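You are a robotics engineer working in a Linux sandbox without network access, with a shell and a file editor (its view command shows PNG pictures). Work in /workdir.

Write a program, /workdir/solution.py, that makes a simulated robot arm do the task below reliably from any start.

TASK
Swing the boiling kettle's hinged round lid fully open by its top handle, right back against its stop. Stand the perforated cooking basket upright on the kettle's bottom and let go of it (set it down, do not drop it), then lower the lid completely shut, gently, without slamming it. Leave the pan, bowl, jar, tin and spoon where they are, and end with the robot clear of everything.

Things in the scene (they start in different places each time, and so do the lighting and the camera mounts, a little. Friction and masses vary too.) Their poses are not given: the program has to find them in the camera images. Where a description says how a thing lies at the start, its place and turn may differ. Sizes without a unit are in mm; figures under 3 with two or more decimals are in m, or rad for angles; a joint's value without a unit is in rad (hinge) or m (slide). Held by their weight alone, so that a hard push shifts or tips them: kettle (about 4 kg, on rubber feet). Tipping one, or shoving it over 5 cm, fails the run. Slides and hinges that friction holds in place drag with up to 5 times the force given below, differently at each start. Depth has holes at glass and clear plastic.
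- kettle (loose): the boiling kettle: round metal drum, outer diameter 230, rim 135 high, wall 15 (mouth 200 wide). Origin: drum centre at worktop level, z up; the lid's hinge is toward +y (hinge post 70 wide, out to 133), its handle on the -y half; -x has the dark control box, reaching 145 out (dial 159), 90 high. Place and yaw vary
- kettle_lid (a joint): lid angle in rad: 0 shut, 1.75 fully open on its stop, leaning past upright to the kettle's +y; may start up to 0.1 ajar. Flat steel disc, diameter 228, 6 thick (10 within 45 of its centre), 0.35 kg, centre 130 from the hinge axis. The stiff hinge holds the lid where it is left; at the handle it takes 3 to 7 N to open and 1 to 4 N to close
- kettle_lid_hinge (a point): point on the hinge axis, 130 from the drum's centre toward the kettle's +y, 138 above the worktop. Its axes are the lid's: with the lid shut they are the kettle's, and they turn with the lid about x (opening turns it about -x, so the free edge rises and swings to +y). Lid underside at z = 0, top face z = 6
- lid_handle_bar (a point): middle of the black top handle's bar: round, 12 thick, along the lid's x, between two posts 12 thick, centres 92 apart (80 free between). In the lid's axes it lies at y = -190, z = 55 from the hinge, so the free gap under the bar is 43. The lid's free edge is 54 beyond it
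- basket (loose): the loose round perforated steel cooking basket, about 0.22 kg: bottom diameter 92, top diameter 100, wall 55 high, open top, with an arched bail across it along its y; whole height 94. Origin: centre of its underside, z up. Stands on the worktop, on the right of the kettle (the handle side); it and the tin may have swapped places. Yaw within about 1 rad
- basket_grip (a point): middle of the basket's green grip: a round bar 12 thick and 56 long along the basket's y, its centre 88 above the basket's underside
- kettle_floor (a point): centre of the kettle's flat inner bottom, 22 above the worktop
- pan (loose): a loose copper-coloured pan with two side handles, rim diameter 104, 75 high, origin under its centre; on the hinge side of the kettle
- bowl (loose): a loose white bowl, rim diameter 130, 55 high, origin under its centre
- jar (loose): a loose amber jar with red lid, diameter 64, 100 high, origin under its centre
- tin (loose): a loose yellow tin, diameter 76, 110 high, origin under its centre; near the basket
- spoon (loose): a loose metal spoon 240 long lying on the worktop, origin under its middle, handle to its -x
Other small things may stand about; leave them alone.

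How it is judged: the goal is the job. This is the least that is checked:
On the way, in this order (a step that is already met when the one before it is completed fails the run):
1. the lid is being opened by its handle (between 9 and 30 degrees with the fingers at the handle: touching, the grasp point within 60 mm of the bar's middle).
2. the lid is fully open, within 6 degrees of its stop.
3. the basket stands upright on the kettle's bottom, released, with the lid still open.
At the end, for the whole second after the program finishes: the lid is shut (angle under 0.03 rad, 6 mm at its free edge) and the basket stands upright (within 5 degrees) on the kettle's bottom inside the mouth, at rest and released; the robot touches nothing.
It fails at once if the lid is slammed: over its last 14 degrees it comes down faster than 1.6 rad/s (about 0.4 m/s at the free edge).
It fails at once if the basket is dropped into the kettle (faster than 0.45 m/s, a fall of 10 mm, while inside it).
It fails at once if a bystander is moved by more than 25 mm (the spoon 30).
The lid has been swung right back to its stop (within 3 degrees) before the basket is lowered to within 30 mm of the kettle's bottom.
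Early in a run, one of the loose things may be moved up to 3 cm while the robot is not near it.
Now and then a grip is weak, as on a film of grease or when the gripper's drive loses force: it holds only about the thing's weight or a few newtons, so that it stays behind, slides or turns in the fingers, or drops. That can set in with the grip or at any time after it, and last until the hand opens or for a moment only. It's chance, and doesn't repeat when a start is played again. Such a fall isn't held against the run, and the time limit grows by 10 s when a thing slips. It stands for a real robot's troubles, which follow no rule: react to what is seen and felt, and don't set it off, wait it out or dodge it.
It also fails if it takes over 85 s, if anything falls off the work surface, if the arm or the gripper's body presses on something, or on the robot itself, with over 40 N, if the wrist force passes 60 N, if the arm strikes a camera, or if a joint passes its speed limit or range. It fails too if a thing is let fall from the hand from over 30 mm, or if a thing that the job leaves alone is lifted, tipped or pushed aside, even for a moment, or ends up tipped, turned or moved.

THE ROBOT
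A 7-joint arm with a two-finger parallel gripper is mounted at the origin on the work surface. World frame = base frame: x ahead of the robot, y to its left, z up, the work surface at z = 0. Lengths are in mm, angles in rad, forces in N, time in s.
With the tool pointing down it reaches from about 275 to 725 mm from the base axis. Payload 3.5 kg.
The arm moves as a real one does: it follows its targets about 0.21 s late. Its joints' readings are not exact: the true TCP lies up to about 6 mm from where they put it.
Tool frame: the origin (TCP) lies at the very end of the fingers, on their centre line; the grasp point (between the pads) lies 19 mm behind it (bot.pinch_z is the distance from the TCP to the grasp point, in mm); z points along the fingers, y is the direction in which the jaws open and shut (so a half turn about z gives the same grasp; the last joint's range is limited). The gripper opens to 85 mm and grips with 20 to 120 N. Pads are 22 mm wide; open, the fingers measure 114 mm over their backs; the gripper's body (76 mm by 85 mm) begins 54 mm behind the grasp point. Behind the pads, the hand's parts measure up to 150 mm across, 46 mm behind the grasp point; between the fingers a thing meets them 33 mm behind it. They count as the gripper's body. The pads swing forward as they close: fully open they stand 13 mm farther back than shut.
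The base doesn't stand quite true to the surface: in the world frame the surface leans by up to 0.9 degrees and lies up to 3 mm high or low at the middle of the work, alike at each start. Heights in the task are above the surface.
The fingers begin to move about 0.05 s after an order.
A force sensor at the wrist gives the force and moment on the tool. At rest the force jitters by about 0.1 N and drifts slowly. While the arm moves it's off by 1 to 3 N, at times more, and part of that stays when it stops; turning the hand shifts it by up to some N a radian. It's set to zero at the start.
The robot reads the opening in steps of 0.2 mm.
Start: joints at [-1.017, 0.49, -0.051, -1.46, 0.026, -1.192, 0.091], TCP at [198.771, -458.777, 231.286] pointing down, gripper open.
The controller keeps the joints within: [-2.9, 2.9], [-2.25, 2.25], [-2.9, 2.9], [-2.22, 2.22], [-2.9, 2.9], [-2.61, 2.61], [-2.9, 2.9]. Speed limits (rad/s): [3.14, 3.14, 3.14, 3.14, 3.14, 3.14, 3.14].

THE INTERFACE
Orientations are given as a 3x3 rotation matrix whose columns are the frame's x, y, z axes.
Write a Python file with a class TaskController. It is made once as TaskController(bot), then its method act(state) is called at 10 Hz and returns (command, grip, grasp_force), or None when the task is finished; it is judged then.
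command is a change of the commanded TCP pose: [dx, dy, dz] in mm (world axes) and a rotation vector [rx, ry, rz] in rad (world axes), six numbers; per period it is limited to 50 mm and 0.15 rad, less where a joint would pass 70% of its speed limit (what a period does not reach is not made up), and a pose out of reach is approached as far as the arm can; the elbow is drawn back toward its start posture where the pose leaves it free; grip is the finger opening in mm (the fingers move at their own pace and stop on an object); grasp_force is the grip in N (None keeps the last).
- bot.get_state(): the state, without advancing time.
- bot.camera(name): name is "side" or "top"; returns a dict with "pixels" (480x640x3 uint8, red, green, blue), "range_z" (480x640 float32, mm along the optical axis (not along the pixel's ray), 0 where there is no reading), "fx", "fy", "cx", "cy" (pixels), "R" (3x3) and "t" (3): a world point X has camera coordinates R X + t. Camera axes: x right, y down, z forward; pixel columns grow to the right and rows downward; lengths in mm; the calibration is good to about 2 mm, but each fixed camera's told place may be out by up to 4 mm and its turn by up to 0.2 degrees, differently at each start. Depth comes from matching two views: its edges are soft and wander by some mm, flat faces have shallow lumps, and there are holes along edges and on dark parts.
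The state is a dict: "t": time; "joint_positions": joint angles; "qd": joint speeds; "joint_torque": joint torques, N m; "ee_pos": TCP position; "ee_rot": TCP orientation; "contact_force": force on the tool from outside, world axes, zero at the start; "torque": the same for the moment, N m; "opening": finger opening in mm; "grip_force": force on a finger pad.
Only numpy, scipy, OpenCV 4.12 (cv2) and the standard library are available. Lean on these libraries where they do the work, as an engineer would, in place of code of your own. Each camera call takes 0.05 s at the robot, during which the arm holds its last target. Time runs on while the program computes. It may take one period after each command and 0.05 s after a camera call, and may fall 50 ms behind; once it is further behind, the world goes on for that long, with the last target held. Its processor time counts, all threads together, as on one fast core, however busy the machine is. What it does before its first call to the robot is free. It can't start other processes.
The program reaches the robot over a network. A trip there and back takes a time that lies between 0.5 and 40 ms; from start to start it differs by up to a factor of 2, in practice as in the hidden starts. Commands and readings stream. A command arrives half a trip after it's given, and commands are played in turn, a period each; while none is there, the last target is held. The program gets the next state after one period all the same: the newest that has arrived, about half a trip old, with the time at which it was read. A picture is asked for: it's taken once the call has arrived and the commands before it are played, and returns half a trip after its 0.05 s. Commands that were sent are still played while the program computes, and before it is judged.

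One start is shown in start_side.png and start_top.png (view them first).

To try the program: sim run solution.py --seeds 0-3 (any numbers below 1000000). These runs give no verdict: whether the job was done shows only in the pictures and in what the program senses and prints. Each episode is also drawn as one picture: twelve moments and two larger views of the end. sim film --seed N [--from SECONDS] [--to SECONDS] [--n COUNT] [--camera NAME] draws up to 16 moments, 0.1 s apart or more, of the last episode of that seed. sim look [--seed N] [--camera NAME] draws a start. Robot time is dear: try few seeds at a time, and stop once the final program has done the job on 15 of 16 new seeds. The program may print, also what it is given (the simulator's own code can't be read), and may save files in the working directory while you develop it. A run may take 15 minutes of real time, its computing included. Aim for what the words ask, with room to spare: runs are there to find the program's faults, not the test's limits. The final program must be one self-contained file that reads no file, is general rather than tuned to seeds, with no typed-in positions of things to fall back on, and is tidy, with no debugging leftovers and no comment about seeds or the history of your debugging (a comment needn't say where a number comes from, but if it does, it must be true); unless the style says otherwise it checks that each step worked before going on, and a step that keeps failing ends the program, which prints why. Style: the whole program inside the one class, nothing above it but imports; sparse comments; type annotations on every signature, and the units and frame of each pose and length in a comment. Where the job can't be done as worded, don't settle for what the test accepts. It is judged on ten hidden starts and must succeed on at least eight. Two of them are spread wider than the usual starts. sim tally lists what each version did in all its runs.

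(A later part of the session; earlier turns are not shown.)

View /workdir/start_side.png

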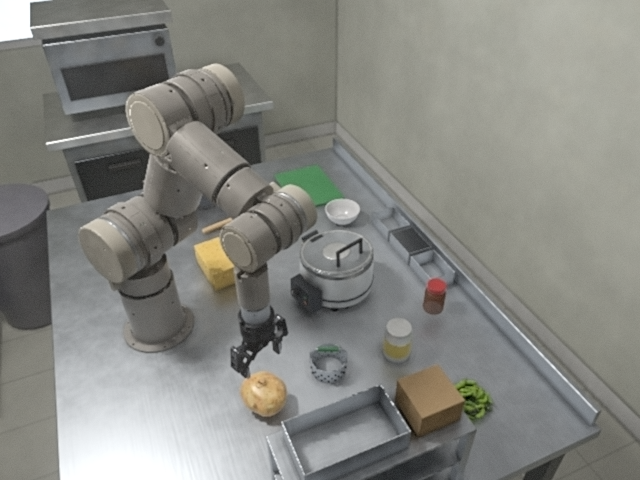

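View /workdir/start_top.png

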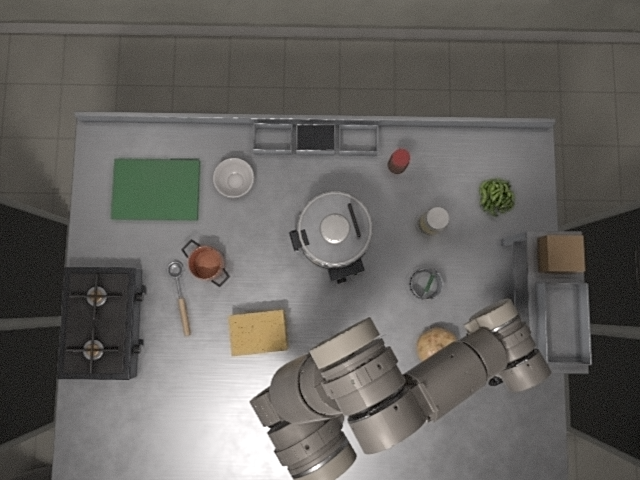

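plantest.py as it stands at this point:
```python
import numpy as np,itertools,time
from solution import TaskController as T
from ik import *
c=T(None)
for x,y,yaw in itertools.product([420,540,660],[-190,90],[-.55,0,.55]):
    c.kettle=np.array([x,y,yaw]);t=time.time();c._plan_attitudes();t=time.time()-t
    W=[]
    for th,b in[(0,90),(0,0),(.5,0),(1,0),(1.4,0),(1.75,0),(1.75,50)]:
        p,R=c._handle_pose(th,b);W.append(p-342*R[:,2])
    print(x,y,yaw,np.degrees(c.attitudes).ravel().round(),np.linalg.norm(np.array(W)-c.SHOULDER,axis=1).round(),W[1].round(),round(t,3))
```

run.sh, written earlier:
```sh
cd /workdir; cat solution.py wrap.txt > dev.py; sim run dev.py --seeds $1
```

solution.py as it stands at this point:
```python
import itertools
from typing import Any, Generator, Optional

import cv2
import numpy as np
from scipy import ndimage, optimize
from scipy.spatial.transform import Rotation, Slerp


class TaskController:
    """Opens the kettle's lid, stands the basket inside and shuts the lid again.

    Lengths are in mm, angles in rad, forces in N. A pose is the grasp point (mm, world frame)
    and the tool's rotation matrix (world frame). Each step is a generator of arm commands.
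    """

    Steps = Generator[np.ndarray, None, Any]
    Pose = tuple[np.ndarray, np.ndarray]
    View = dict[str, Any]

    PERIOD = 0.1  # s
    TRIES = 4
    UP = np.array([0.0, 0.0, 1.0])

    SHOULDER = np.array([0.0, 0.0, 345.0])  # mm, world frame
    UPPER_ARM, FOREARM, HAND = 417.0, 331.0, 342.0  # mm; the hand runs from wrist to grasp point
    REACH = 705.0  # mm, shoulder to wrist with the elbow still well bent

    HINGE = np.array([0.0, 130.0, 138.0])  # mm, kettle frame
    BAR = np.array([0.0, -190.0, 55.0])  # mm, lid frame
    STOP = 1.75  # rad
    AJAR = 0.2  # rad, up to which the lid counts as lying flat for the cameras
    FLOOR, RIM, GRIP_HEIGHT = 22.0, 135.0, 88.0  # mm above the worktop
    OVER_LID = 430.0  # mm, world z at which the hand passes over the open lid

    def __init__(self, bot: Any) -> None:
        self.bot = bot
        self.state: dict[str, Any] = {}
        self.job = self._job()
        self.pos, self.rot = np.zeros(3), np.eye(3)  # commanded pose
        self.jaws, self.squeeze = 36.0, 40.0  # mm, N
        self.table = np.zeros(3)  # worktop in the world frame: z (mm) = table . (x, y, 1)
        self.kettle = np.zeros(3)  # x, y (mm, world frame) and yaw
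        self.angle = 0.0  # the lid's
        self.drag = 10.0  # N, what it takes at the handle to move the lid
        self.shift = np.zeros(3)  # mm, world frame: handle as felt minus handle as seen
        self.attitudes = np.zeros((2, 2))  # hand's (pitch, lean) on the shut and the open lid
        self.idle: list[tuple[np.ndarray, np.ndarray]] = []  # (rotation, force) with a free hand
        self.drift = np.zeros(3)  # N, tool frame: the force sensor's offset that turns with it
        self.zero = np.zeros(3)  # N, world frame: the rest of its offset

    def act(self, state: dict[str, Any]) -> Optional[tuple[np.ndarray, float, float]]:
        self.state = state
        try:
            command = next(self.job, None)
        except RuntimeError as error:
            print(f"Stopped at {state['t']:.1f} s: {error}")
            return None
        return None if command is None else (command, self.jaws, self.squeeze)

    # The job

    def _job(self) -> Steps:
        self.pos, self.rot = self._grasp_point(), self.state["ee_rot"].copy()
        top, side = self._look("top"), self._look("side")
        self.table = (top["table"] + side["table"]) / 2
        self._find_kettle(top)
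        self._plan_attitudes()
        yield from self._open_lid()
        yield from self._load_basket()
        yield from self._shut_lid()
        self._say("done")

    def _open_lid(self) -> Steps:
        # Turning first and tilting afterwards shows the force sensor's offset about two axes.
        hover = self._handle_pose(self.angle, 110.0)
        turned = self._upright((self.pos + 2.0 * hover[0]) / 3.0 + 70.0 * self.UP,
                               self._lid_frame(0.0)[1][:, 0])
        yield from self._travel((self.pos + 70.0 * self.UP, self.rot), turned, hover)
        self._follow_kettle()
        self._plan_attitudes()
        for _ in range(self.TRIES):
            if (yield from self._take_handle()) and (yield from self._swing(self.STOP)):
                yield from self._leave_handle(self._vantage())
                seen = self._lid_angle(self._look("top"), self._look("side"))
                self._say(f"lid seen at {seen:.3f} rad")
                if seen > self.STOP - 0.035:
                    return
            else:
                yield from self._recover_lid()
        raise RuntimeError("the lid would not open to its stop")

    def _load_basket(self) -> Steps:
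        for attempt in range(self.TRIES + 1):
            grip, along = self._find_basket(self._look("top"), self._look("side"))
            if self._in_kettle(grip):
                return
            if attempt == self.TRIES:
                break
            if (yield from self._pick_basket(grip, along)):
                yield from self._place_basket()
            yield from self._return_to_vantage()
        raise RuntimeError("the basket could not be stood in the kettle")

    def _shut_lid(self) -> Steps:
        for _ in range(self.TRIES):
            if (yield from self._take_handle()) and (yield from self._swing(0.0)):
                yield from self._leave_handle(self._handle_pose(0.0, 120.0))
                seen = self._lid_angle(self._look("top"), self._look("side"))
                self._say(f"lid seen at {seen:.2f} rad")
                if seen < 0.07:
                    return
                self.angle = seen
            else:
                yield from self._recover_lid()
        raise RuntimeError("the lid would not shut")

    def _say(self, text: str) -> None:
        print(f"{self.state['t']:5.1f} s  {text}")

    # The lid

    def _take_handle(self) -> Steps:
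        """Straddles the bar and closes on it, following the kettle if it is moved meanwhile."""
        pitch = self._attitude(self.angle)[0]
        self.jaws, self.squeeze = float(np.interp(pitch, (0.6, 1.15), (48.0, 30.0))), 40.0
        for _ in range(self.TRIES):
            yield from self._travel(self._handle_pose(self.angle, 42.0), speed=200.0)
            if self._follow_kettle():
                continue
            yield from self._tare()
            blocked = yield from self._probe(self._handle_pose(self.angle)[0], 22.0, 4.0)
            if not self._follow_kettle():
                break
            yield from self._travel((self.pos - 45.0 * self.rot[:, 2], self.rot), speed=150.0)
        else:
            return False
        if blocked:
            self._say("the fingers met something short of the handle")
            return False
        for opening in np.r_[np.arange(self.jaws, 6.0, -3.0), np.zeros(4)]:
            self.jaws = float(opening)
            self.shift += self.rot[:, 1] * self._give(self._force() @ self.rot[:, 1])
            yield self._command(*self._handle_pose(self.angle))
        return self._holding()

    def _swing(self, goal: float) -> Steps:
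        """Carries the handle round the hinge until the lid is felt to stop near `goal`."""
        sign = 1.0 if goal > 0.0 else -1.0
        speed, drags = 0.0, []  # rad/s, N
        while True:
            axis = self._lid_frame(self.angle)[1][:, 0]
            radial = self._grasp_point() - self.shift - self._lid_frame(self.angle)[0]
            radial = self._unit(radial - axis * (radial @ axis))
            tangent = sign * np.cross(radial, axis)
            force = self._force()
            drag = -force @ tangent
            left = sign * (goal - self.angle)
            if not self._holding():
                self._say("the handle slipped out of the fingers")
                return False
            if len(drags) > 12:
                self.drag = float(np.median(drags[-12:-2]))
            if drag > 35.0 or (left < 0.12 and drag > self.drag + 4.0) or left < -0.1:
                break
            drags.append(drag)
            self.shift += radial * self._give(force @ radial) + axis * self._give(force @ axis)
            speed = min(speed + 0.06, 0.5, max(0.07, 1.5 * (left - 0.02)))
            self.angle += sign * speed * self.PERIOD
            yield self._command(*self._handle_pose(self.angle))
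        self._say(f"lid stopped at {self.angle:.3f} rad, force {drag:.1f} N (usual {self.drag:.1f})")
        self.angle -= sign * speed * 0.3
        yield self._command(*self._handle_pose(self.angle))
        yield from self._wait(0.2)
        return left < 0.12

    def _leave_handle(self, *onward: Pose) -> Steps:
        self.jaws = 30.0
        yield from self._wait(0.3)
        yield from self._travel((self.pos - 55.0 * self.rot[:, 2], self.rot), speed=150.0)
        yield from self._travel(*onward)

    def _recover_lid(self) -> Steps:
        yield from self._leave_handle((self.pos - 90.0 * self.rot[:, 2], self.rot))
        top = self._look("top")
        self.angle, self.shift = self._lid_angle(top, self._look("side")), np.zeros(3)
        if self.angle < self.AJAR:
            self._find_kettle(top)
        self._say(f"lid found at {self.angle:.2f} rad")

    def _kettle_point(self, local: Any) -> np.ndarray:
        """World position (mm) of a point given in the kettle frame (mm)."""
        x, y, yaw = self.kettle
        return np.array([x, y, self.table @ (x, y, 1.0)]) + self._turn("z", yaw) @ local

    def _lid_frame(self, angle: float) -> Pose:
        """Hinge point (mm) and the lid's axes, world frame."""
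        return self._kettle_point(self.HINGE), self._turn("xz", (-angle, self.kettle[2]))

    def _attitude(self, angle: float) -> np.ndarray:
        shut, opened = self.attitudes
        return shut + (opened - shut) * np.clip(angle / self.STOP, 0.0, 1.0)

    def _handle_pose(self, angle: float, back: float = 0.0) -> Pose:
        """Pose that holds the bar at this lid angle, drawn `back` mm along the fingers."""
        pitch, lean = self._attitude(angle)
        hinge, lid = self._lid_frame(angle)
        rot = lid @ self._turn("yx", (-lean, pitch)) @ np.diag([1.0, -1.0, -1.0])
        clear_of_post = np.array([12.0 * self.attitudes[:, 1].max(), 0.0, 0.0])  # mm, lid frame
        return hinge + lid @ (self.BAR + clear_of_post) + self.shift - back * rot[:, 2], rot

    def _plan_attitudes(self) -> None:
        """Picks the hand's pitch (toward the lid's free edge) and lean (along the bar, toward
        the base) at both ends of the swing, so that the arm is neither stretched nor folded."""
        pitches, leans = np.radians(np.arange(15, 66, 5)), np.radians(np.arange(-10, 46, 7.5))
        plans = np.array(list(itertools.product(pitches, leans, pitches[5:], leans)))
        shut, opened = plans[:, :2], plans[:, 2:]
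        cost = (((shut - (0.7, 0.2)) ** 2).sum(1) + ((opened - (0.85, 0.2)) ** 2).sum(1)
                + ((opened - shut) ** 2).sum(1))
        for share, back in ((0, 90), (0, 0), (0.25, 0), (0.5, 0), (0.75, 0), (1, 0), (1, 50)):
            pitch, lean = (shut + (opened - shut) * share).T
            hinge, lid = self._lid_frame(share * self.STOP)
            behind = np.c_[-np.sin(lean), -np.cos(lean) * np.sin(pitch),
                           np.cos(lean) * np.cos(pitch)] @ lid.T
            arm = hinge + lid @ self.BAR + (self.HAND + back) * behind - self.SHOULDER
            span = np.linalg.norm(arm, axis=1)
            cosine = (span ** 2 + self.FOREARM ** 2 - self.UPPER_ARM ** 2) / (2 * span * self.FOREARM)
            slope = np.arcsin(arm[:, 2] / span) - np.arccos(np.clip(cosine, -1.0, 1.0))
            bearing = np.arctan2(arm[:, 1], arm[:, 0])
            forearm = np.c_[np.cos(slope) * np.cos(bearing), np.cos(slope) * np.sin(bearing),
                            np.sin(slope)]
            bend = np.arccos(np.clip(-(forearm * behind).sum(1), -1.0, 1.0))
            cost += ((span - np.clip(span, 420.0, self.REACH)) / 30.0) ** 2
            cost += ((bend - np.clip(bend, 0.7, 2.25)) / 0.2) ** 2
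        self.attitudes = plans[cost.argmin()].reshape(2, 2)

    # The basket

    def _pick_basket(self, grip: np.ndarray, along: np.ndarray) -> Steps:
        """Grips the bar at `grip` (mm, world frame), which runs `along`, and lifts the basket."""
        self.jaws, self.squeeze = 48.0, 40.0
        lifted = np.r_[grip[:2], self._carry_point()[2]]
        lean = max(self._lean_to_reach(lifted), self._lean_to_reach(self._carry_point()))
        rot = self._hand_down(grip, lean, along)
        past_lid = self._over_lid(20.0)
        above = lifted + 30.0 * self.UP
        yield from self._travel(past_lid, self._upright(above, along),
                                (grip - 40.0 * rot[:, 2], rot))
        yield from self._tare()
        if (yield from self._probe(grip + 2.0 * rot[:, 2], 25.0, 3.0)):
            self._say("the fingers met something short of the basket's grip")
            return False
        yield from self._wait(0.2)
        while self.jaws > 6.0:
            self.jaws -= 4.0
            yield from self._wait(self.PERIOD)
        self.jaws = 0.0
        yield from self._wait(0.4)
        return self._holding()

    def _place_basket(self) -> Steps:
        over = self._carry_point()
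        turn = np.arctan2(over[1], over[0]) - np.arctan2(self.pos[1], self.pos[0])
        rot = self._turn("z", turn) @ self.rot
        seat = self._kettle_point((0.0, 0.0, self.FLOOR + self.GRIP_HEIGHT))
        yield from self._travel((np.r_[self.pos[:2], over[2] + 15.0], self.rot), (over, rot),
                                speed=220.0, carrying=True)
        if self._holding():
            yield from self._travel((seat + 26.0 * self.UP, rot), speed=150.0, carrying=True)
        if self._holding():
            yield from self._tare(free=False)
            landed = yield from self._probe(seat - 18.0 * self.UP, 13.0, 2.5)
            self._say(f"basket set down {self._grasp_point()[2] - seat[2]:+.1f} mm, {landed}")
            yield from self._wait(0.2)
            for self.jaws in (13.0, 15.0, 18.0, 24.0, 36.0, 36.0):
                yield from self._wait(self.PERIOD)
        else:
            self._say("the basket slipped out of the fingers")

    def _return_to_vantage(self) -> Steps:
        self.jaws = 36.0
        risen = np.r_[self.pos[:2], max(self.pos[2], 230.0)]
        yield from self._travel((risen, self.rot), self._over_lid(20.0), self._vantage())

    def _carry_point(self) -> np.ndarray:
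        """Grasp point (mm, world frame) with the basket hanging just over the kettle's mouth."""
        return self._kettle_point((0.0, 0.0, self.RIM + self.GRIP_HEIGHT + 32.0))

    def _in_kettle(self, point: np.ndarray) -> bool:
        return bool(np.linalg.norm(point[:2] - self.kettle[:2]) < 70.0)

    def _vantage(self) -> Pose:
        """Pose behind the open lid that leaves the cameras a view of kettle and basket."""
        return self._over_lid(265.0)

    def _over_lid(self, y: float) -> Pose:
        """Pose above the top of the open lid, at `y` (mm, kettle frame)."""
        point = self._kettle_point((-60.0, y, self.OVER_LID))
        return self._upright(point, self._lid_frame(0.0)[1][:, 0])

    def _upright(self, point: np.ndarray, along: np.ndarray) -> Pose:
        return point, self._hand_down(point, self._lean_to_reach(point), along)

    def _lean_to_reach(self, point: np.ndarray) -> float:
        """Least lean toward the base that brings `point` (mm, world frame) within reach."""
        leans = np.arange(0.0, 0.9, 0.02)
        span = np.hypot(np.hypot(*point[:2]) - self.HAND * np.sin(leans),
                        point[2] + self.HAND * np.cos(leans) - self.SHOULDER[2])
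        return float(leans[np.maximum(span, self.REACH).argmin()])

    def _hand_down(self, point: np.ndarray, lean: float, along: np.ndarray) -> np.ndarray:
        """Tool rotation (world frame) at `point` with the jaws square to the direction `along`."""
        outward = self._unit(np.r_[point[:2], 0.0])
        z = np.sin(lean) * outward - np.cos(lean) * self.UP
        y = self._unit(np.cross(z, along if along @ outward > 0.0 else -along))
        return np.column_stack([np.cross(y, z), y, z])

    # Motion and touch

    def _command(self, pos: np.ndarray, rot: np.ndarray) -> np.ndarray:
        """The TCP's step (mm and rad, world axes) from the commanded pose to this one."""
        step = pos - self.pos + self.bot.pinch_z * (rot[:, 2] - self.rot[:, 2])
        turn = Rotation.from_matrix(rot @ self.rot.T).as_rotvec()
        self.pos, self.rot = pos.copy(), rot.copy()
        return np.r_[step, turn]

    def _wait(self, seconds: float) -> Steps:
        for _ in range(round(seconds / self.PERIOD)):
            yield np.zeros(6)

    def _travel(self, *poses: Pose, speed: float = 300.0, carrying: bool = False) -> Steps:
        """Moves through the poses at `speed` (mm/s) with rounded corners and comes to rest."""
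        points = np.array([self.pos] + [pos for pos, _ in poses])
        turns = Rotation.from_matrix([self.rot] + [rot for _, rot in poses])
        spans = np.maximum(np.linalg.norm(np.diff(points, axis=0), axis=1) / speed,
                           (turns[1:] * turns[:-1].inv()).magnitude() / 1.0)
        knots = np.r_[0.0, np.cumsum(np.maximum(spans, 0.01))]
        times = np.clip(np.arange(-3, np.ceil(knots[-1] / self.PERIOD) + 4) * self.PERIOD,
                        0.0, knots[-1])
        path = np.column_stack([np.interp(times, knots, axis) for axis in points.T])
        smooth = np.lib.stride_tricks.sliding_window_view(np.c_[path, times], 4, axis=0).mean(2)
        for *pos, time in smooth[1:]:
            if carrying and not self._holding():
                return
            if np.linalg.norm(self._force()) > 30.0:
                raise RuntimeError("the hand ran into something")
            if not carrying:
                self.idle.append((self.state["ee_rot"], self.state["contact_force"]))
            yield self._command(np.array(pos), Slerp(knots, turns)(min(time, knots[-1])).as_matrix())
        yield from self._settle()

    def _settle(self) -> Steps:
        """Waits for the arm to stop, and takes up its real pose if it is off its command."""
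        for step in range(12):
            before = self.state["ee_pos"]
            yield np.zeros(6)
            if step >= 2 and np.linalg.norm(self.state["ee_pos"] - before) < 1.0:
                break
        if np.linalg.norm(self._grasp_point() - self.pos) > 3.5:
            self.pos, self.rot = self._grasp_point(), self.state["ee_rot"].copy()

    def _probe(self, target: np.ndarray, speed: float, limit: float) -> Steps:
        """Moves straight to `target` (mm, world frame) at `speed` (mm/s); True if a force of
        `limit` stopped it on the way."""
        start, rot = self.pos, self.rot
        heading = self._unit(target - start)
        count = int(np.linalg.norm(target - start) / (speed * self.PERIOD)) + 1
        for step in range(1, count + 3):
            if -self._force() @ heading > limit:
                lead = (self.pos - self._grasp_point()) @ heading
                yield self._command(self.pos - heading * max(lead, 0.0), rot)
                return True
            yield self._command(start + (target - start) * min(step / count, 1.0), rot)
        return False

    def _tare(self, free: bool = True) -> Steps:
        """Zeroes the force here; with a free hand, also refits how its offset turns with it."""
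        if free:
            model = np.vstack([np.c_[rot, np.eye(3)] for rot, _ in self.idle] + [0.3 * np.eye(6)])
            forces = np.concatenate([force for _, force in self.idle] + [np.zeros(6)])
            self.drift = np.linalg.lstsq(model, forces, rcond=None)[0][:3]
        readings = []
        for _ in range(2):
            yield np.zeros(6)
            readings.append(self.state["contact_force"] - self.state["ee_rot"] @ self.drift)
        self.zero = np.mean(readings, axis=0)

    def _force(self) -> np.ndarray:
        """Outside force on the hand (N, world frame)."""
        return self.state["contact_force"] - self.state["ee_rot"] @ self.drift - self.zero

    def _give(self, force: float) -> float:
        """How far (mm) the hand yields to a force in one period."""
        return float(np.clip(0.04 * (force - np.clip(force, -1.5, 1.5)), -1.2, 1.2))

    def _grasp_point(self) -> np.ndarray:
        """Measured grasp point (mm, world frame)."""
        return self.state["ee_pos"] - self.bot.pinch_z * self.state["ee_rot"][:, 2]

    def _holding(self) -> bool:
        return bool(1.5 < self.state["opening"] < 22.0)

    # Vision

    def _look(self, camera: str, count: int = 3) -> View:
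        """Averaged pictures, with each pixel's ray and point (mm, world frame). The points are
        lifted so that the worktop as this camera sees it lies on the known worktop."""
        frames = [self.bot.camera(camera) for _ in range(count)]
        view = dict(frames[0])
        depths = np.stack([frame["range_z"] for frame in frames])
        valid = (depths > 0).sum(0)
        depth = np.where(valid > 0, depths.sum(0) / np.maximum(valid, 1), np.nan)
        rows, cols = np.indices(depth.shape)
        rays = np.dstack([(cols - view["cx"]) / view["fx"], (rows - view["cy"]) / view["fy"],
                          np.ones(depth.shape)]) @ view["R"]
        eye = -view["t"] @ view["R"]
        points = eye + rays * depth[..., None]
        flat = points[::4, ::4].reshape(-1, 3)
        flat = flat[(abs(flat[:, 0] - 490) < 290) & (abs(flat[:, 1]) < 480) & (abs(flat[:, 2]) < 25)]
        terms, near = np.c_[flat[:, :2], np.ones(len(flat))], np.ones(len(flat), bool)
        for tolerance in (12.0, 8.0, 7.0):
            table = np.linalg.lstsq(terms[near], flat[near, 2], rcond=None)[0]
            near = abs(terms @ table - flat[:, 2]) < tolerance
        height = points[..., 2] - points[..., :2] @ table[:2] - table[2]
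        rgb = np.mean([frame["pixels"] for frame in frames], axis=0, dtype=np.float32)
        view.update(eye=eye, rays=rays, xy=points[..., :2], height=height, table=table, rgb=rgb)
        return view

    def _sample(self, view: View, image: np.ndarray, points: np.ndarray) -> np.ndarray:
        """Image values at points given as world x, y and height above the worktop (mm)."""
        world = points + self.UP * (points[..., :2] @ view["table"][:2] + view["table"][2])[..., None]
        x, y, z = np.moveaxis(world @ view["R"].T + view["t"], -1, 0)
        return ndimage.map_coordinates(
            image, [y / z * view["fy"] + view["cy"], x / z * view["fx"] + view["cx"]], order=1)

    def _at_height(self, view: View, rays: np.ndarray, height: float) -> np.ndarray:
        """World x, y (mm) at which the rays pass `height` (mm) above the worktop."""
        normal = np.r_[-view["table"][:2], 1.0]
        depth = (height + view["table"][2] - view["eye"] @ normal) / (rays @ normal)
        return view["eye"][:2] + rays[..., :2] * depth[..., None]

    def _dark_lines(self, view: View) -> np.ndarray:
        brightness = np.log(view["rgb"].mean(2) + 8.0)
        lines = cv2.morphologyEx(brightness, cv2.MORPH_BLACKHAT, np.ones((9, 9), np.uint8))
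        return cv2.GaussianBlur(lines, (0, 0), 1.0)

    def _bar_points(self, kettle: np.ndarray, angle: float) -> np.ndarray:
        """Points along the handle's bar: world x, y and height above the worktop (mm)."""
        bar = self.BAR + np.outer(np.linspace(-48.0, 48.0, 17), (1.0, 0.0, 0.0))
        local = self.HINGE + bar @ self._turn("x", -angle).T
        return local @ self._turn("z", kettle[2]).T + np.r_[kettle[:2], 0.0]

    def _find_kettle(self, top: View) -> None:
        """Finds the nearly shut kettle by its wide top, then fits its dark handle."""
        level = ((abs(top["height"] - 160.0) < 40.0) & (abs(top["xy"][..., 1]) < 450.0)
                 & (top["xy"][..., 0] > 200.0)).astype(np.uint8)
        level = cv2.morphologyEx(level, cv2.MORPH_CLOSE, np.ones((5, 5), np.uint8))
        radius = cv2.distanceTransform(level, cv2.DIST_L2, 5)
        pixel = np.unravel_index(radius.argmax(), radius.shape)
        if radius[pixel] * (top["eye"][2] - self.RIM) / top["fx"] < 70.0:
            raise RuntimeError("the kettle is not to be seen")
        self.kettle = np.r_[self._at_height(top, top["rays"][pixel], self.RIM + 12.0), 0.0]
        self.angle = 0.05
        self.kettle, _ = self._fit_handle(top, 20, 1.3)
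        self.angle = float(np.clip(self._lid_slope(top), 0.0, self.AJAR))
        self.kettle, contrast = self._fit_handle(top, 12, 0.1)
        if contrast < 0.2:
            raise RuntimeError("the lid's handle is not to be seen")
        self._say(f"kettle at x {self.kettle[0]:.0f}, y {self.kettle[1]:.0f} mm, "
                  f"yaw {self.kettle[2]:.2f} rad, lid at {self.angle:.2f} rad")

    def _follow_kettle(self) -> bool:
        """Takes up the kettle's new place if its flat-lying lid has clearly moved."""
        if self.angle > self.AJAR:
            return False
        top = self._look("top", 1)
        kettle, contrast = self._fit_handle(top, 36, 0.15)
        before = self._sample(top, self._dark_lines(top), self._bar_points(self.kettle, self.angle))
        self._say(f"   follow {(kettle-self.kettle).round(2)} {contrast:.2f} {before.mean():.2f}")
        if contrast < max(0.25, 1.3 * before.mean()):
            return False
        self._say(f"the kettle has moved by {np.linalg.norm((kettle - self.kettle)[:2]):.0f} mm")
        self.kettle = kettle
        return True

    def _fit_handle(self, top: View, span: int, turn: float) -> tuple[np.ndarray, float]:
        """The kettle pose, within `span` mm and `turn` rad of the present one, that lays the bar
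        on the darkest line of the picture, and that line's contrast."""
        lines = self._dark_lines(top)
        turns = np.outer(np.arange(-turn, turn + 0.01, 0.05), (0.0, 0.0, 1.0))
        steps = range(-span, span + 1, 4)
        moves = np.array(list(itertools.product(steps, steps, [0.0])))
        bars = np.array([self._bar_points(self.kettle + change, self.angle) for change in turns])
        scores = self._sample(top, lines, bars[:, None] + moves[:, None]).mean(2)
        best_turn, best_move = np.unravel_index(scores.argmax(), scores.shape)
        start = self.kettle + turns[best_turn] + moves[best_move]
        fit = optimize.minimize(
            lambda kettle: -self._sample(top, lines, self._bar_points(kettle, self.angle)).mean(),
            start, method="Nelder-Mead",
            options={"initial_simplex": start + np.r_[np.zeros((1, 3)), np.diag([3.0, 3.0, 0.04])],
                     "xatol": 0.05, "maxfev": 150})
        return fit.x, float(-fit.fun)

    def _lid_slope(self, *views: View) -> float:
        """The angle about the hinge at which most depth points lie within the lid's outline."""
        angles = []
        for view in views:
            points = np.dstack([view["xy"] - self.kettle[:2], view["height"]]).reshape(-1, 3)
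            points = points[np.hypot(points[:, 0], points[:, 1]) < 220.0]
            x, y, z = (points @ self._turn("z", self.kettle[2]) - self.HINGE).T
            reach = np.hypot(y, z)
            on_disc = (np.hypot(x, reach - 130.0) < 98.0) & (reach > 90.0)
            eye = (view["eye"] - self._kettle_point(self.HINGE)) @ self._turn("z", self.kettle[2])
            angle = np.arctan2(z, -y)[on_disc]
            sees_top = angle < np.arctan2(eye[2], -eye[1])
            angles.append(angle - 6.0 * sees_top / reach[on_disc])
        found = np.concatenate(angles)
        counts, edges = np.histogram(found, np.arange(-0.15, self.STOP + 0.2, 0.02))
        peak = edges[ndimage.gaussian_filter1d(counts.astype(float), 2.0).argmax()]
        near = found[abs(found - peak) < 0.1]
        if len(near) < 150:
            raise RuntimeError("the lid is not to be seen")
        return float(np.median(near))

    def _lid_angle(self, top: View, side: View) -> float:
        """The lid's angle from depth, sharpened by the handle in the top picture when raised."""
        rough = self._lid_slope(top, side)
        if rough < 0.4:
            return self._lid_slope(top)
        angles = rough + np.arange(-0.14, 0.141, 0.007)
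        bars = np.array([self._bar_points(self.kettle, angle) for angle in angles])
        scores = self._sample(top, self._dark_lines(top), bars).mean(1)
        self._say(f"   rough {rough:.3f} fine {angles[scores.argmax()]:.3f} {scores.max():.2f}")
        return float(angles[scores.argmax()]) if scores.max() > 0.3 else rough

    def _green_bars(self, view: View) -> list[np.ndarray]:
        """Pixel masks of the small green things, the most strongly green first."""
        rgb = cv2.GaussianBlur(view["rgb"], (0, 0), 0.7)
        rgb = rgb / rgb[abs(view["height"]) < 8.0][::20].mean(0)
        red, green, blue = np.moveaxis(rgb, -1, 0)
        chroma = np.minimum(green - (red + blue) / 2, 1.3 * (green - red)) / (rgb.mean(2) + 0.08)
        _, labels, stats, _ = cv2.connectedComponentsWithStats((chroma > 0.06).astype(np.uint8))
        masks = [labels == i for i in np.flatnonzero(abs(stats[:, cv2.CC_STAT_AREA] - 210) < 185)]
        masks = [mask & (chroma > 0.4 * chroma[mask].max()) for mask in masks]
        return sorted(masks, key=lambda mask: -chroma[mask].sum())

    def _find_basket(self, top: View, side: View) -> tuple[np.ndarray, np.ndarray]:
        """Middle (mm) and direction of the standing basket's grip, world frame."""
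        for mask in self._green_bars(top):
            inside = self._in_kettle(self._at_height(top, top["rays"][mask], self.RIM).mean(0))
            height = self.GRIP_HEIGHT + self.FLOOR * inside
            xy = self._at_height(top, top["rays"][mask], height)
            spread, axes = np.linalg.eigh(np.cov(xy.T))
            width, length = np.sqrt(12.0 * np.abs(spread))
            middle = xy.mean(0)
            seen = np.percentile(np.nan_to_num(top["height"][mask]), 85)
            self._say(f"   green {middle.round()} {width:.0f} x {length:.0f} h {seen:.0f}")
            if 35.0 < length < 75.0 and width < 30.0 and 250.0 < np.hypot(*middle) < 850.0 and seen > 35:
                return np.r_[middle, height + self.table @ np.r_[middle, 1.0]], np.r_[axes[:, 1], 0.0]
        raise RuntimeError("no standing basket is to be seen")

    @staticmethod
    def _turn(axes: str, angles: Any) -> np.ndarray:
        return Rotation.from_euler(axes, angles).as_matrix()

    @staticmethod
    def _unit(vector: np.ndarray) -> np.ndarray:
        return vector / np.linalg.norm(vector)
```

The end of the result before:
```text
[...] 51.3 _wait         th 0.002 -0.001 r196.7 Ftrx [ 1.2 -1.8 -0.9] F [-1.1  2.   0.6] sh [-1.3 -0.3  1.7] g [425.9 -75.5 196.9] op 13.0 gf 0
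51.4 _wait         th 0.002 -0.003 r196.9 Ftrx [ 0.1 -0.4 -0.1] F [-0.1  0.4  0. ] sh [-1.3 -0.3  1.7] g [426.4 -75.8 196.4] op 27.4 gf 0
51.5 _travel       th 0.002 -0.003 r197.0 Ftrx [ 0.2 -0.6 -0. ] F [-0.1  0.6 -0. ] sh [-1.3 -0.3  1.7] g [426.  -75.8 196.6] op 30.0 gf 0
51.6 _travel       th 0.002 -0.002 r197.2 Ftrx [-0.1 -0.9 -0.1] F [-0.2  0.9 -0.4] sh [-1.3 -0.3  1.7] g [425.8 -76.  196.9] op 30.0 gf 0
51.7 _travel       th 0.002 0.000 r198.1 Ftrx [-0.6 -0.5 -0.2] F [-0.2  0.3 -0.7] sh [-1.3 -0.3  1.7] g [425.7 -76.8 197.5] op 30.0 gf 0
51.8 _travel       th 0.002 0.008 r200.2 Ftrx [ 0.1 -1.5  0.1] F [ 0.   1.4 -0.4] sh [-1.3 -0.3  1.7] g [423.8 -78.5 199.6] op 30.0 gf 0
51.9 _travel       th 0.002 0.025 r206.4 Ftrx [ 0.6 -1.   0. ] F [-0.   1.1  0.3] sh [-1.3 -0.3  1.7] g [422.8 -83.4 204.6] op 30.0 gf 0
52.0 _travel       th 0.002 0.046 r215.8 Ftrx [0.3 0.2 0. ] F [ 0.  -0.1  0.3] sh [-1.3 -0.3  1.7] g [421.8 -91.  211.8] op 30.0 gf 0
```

```bash
cd /workdir; cat > vv.py <<'E'
import pickle,sys,glob,numpy as np,cv2
rows=[]
for n in sys.argv[2:]:
    t=[]
    for f in sorted(glob.glob('logs/%s.v*'%n)):
        T,c,v,k=pickle.load(open(f,'rb'))
        if T<float(sys.argv[1]):continue
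        p=v['R']@np.array([k[0],k[1]-30,150])+v['t'];u,w=int(p[0]/p[2]*v['fx']+v['cx']),int(p[1]/p[2]*v['fy']+v['cy'])
        im=cv2.resize(np.ascontiguousarray(v['rgb'][w-90:w+80,u-130:u+130,::-1]),None,fx=1.5,fy=1.5,interpolation=cv2.INTER_CUBIC);cv2.putText(im,'%.1f'%T,(3,15),0,.5,(0,255,255));t.append(im)
    t=(t[-5:] if sys.argv[1]=='-1' else t[:5]);t+=[t[0]*0]*(5-len(t));rows.append(np.hstack(t))
cv2.imwrite('v.png',np.vstack(rows))
E
python3 vv.py 17 k579_57 k515_6 k440_-17 k531_-71
```

View /workdir/v.png

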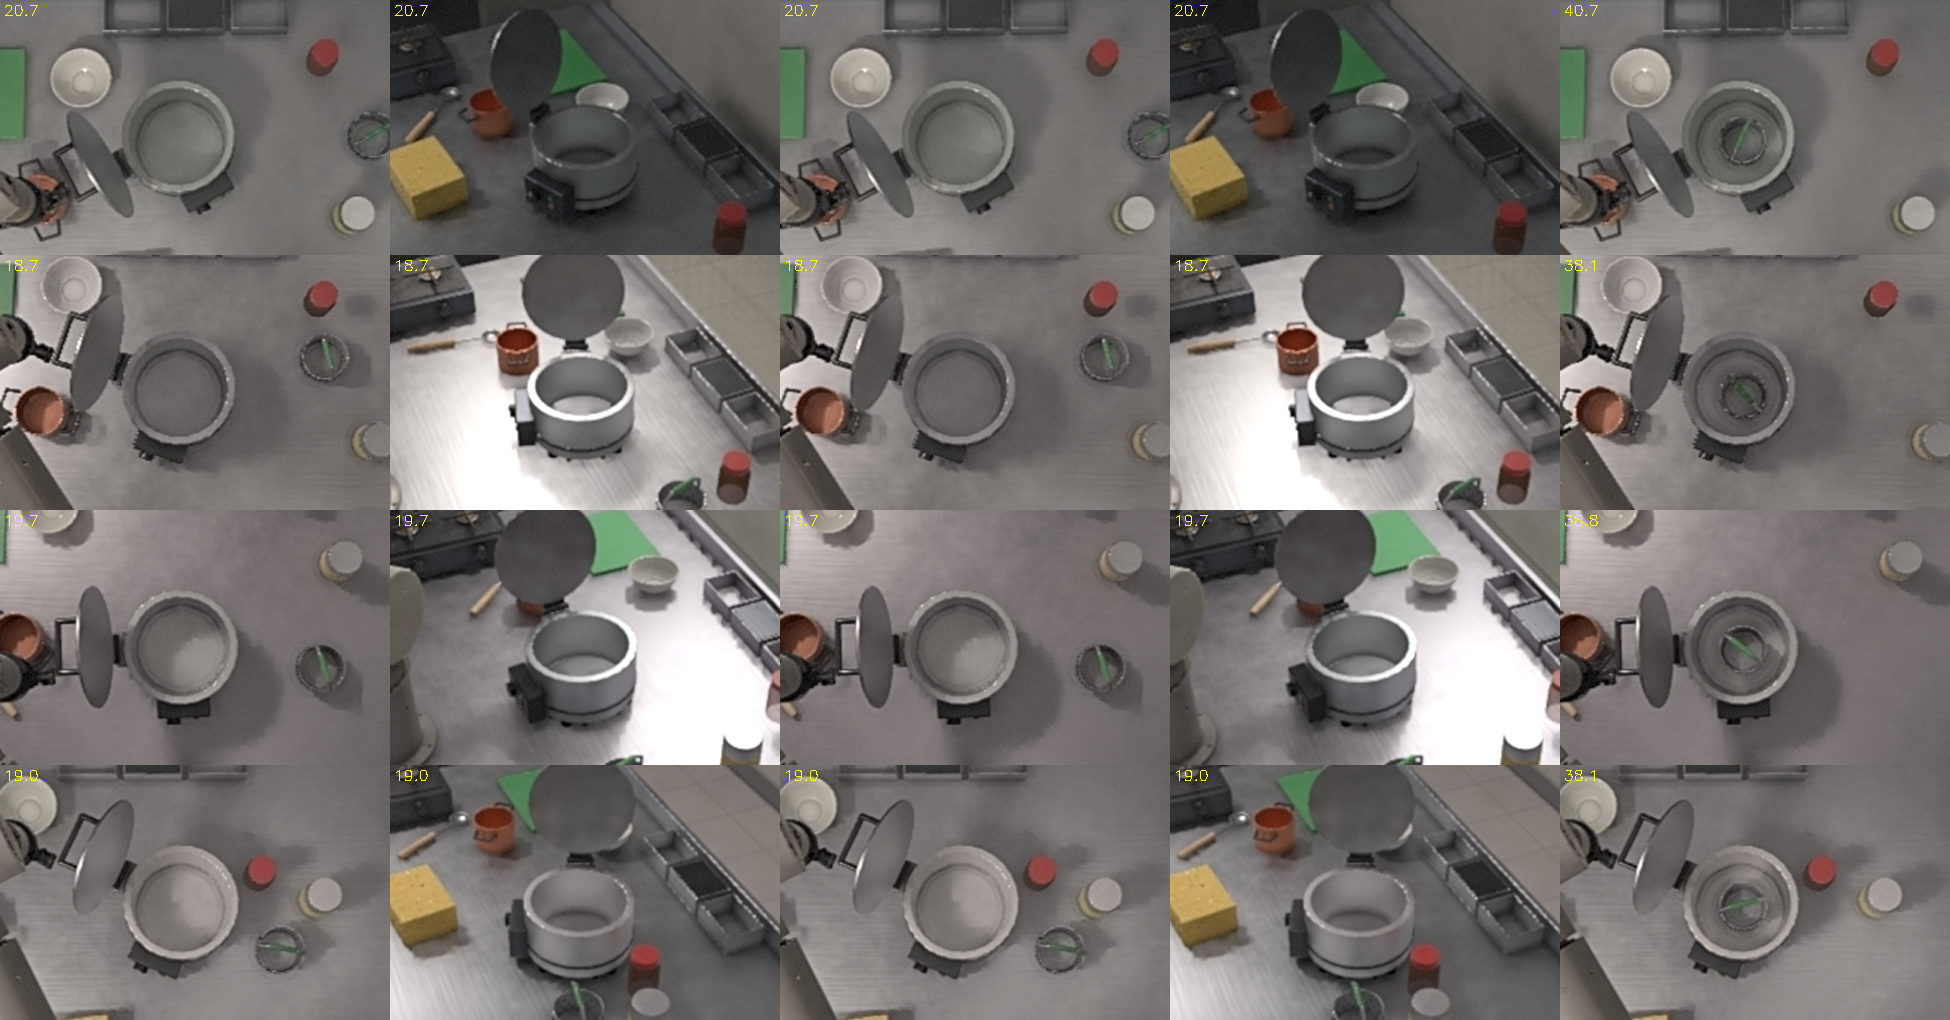

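```bash
cd /workdir; cat > ed.py <<'E'
s=open('/workdir/solution.py').read()
def rep(a,b):
    global s
    assert s.count(a)==1,(s.count(a),a)
    s=s.replace(a,b)
def between(a,b,new):
    global s
    i=s.index(a);j=s.index(b,i);s=s[:i]+new+s[j:]
def save(): open('/workdir/solution.py','w').write(s)
E
python3 - <<'E'
exec(open('/workdir/ed.py').read())
between("    def _swing","    def _leave_handle",'''    def _swing(self, goal: float) -> Steps:
        """Carries the handle round the hinge until the lid is felt to stop near `goal`."""
        sign = 1.0 if goal > 0.0 else -1.0
        rise = 1.8 if goal > 0.0 else 4.0  # N; little more than this rocks the open kettle
        speed, drags = 0.0, []  # rad/s, N
        while self._holding():
            hinge, lid = self._lid_frame(self.angle)
            axis = lid[:, 0]
            radial = self._grasp_point() - self.shift - hinge
            radial = self._unit(radial - axis * (radial @ axis))
            behind = np.arcsin(np.cross(self._unit(lid @ self.BAR), radial) @ axis)
            left = sign * (goal - self.angle + behind)
            force = self._force()
            drags.append(sign * force @ np.cross(axis, radial))
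            if len(drags) > 16:
                self.drag = float(np.median(drags[-16:-3]))
            felt = len(drags) > 4 and left < 0.1 and min(drags[-2:]) > self.drag + rise
            if felt or drags[-1] > 30.0 or left < -0.08:
                self._say(f"lid stopped at {self.angle - behind:.3f} rad, "
                          f"force {drags[-1]:.1f} N against {self.drag:.1f} N on the way")
                self.angle -= behind + sign * 0.004
                yield self._command(*self._handle_pose(self.angle))
                yield from self._wait(0.3)
                return left < 0.1
            self.shift += radial * self._give(force @ radial) + axis * self._give(force @ axis)
            ahead = sign * (goal - self.angle)
            speed = min(speed + 0.06, 0.5, max(0.05, 1.6 * (ahead - 0.015)))
            self.angle += sign * speed * self.PERIOD
            yield self._command(*self._handle_pose(self.angle))
        self._say("the handle slipped out of the fingers")
        return False

''')
rep("self.drag = 10.0","self.drag = 7.0")
rep('''        self.jaws = 30.0
        yield from self._wait(0.3)''','''        self.jaws = max(self.jaws, 30.0)
        yield from self._wait(0.3)''')
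between("    def _attitude","    def _handle_pose",'''    def _attitude(self, plan: np.ndarray, angle: float) -> np.ndarray:
        """Hand's (pitch, lean) on the lid. Near the stop the hand turns a little faster than the
        lid, so that the pads' friction helps the hinge and less force is needed high up."""
        shut, opened = plan[..., :2], plan[..., 2:]
        lead = np.interp(angle, (0.0, 1.1, self.STOP + 0.1), (0.0, 0.07, -0.01))
        return shut + (opened - shut) * np.clip(angle / 1.1, 0.0, 1.0) + (lead, 0.0)

''')
rep("pitch, lean = self._attitude(angle)","pitch, lean = self._attitude(self.plan, angle)")
rep("self._attitude(self.angle)[0]","self._attitude(self.plan, self.angle)[0]")
rep("self.attitudes = np.zeros((2, 2))  # hand's (pitch, lean) on the shut and the open lid","self.plan = np.zeros(4)  # hand's pitch and lean on the shut lid, then on the open lid")
rep("self.attitudes[:, 1].max()","self.plan[1::2].max()")
rep("(shut + (opened - shut) * share).T","self._attitude(plans, share * self.STOP).T")
rep("self.attitudes = plans[cost.argmin()].reshape(2, 2)","self.plan = plans[cost.argmin()]")
rep("if scores.max() > 0.3","if scores.max() > 0.2")
save()
E
sed -i 's/s.attitudes/s.plan/g' wrap.txt; sed -i 's/c.attitudes/c.plan/' plantest.py; python3 plantest.py; rm logs/*; sh run.sh 1-6 | grep -v -e follow -e drawn
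```

```text
420 -190 -0.55 [50. 12. 55. 12.] [504. 469. 461. 515. 594. 674. 705.] [ 194. -422.  408.] 0.011
420 -190 0 [45. 12. 45. 12.] [656. 604. 526. 473. 464. 489. 517.] [ 349. -486.  429.] 0.01
420 -190 0.55 [ 30.  12.  65. -10.] [707. 651. 617. 568. 477. 405. 440.] [ 478. -421.  482.] 0.008
420 90 -0.55 [ 15. -10.  65.  42.] [489. 443. 416. 435. 564. 689. 714.] [401. -71. 518.] 0.012
420 90 0 [50. 12. 55. 12.] [457. 420. 425. 497. 590. 679. 712.] [ 349. -226.  408.] 0.008
420 90 0.55 [45. 12. 45. 12.] [609. 558. 490. 458. 470. 509. 540.] [ 514. -200.  429.] 0.008
540 -190 -0.55 [50. 20. 65. 28.] [499. 489. 478. 519. 603. 691. 709.] [ 285. -393.  400.] 0.009
540 -190 0 [40. 12. 45. 12.] [709. 668. 607. 567. 559. 580. 602.] [ 469. -465.  449.] 0.01
540 -190 0.55 [20. 20. 45. -2.] [717. 679. 631. 575. 482. 418. 439.] [ 533. -394.  495.] 0.011
540 90 -0.55 [ 45. -10.  65.  42.] [519. 493. 454. 508. 644. 768. 788.] [ 442. -200.  431.] 0.011
540 90 0 [45. 20. 50. 28.] [493. 478. 469. 520. 604. 686. 708.] [ 429. -197.  420.] 0.011
540 90 0.55 [40. 12. 45. 12.] [701. 657. 590. 542. 528. 546. 568.] [ 623. -181.  449.] 0.011
660 -190 -0.55 [35.  5. 65. 42.] [676. 658. 591. 561. 634. 723. 728.] [ 509. -397.  472.] 0.011
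660 -190 0 [45. 28. 45. 20.] [709. 691. 646. 625. 622. 640. 651.] [ 508. -465.  408.] 0.01
660 -190 0.55 [20. 42. 45. 12.] [715. 701. 664. 615. 511. 430. 432.] [ 547. -431.  430.] 0.01
660 90 -0.55 [40. -2. 65. 42.] [578. 569. 551. 603. 734. 856. 872.] [ 534. -161.  455.] 0.01
660 90 0 [50. 12. 60. 35.] [655. 638. 579. 568. 629. 703. 713.] [ 593. -226.  408.] 0.01
660 90 0.55 [35. 28. 40. 20.] [707. 686. 629. 587. 560. 564. 573.] [ 653. -189.  441.] 0.011
seed 1: ran (56.38 s)
  peaks (forces smoothed over 0.04 s; joint_speed as a share of its limit): {'wrist_N': 28.95, 'joint_speed': 0.29}
  printed:
      0.0 s  kettle at x 579, y 57 mm, yaw 0.41 rad, lid at 0.02 rad
      5.1 s  the kettle has moved by 20 mm
     15.5 s  lid stopped at 1.730 rad, force 8.6 N against 5.6 N on the way
     19.2 s     rough 1.679 fine 1.742 0.44
     19.2 s  lid seen at 1.742 rad
     19.2 s     green [ 582. -368.] 18 x 55 h 64
     35.8 s  basket set down -5.3 mm, True
     39.5 s     green [575.  42.] 20 x 57 h 79
     51.8 s  lid stopped at -0.015 rad, force 19.8 N against 5.2 N on the way
     54.6 s  lid seen at -0.01 rad
     54.6 s  done
    log /workdir/logs/k579_57.pkl [0.7  0.22 0.79 0.22]
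seed 2: ran (64.83 s, 0.06 s of it while the program computed)
  peaks (forces smoothed over 0.04 s; joint_speed as a share of its limit): {'wrist_N': 24.28, 'joint_speed': 0.38}
  printed:
      0.0 s  kettle at x 515, y 6 mm, yaw -0.37 rad, lid at 0.06 rad
     14.4 s  lid stopped at 1.753 rad, force 7.5 N against 4.0 N on the way
     18.0 s     rough 1.802 fine 1.739 1.01
     18.0 s  lid seen at 1.739 rad
     18.0 s     green [ 606. -298.] 21 x 53 h 65
     26.7 s  the basket slipped out of the fingers
     29.9 s     green [ 606. -297.] 21 x 56 h 62
     44.3 s  basket set down +3.1 mm, True
     48.3 s     green [516.   4.] 16 x 53 h 84
     60.3 s  lid stopped at -0.008 rad, force 14.4 N against 3.2 N on the way
     63.1 s  lid seen at -0.01 rad
     63.1 s  done
    log /workdir/logs/k515_6.pkl [0.79 0.09 0.96 0.61]
seed 3: ran (55.99 s)
  peaks (forces smoothed over 0.04 s; joint_speed as a share of its limit): {'wrist_N': 36.4, 'joint_speed': 0.39}
  printed:
      0.0 s  kettle at x 440, y -17 mm, yaw 0.07 rad, lid at 0.01 rad
      4.8 s  the kettle has moved by 20 mm
     16.4 s  lid stopped at 1.795 rad, force 7.4 N against 3.8 N on the way
     20.0 s     rough 1.762 fine 1.748 0.58
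     20.0 s  lid seen at 1.748 rad
     20.0 s     green [ 388. -310.] 20 x 55 h 60
     35.3 s  basket set down -2.2 mm, True
     39.0 s     green [420. -18.] 20 x 54 h 85
     51.4 s  lid stopped at -0.002 rad, force 18.8 N against 3.1 N on the way
     54.2 s  lid seen at 0.00 rad
     54.2 s  done
    log /workdir/logs/k440_-17.pkl [0.79 0.22 0.79 0.22]
seed 4: ran (56.23 s, 0.07 s of it while the program computed)
  peaks (forces smoothed over 0.04 s; joint_speed as a share of its limit): {'wrist_N': 24.63, 'joint_speed': 0.37}
  printed:
      0.0 s  kettle at x 637, y -7 mm, yaw -0.39 rad, lid at 0.07 rad
      4.5 s  the kettle has moved by 18 mm
     15.8 s  lid stopped at 1.770 rad, force 8.2 N against 4.8 N on the way
     19.4 s     rough 1.764 fine 1.757 0.97
     19.4 s  lid seen at 1.757 rad
     19.4 s     green [ 469. -362.] 18 x 55 h 60
     35.5 s  basket set down -1.7 mm, True
     40.2 s     green [625.  15.] 19 x 55 h 91
     51.6 s  lid stopped at 0.020 rad, force 14.4 N against 3.0 N on the way
     54.4 s  lid seen at 0.02 rad
     54.4 s  done
    log /workdir/logs/k637_-7.pkl [ 0.61 -0.04  1.13  0.74]
seed 5: ran (54.64 s, 0.11 s of it while the program computed)
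  peaks (forces smoothed over 0.04 s; joint_speed as a share of its limit): {'wrist_N': 23.31, 'joint_speed': 0.3}
  printed:
      0.0 s  kettle at x 580, y -45 mm, yaw -0.18 rad, lid at 0.01 rad
      3.3 s  the kettle has moved by 23 mm
     14.7 s  lid stopped at 1.774 rad, force 7.9 N against 4.3 N on the way
     18.4 s     rough 1.776 fine 1.748 0.84
     18.4 s  lid seen at 1.748 rad
     18.4 s     green [ 513. -392.] 18 x 54 h 61
     34.1 s  basket set down -3.4 mm, True
     37.7 s     green [601. -60.] 21 x 56 h 85
     50.0 s  lid stopped at -0.010 rad, force 15.1 N against 2.3 N on the way
     52.9 s  lid seen at 0.01 rad
     52.9 s  done
    log /workdir/logs/k580_-45.pkl [0.79 0.35 0.87 0.48]
seed 6: ran (55.61 s)
  peaks (forces smoothed over 0.04 s; joint_speed as a share of its limit): {'wrist_N': 28.27, 'joint_speed': 0.29}
  printed:
      0.0 s  kettle at x 507, y 6 mm, yaw -0.11 rad, lid at 0.09 rad
      4.6 s  the kettle has moved by 20 mm
     15.5 s  lid stopped at 1.765 rad, force 8.4 N against 5.2 N on the way
     19.1 s     rough 1.756 fine 1.742 0.74
     19.1 s  lid seen at 1.742 rad
     19.1 s     green [ 517. -288.] 17 x 53 h 67
     34.6 s  basket set down -1.0 mm, True
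     38.8 s     green [482.  -1.] 18 x 53 h 78
     51.1 s  lid stopped at -0.015 rad, force 19.0 N against 3.7 N on the way
     53.9 s  lid seen at -0.01 rad
     53.9 s  done
    log /workdir/logs/k507_6.pkl [0.79 0.22 0.87 0.35]
6 run
```

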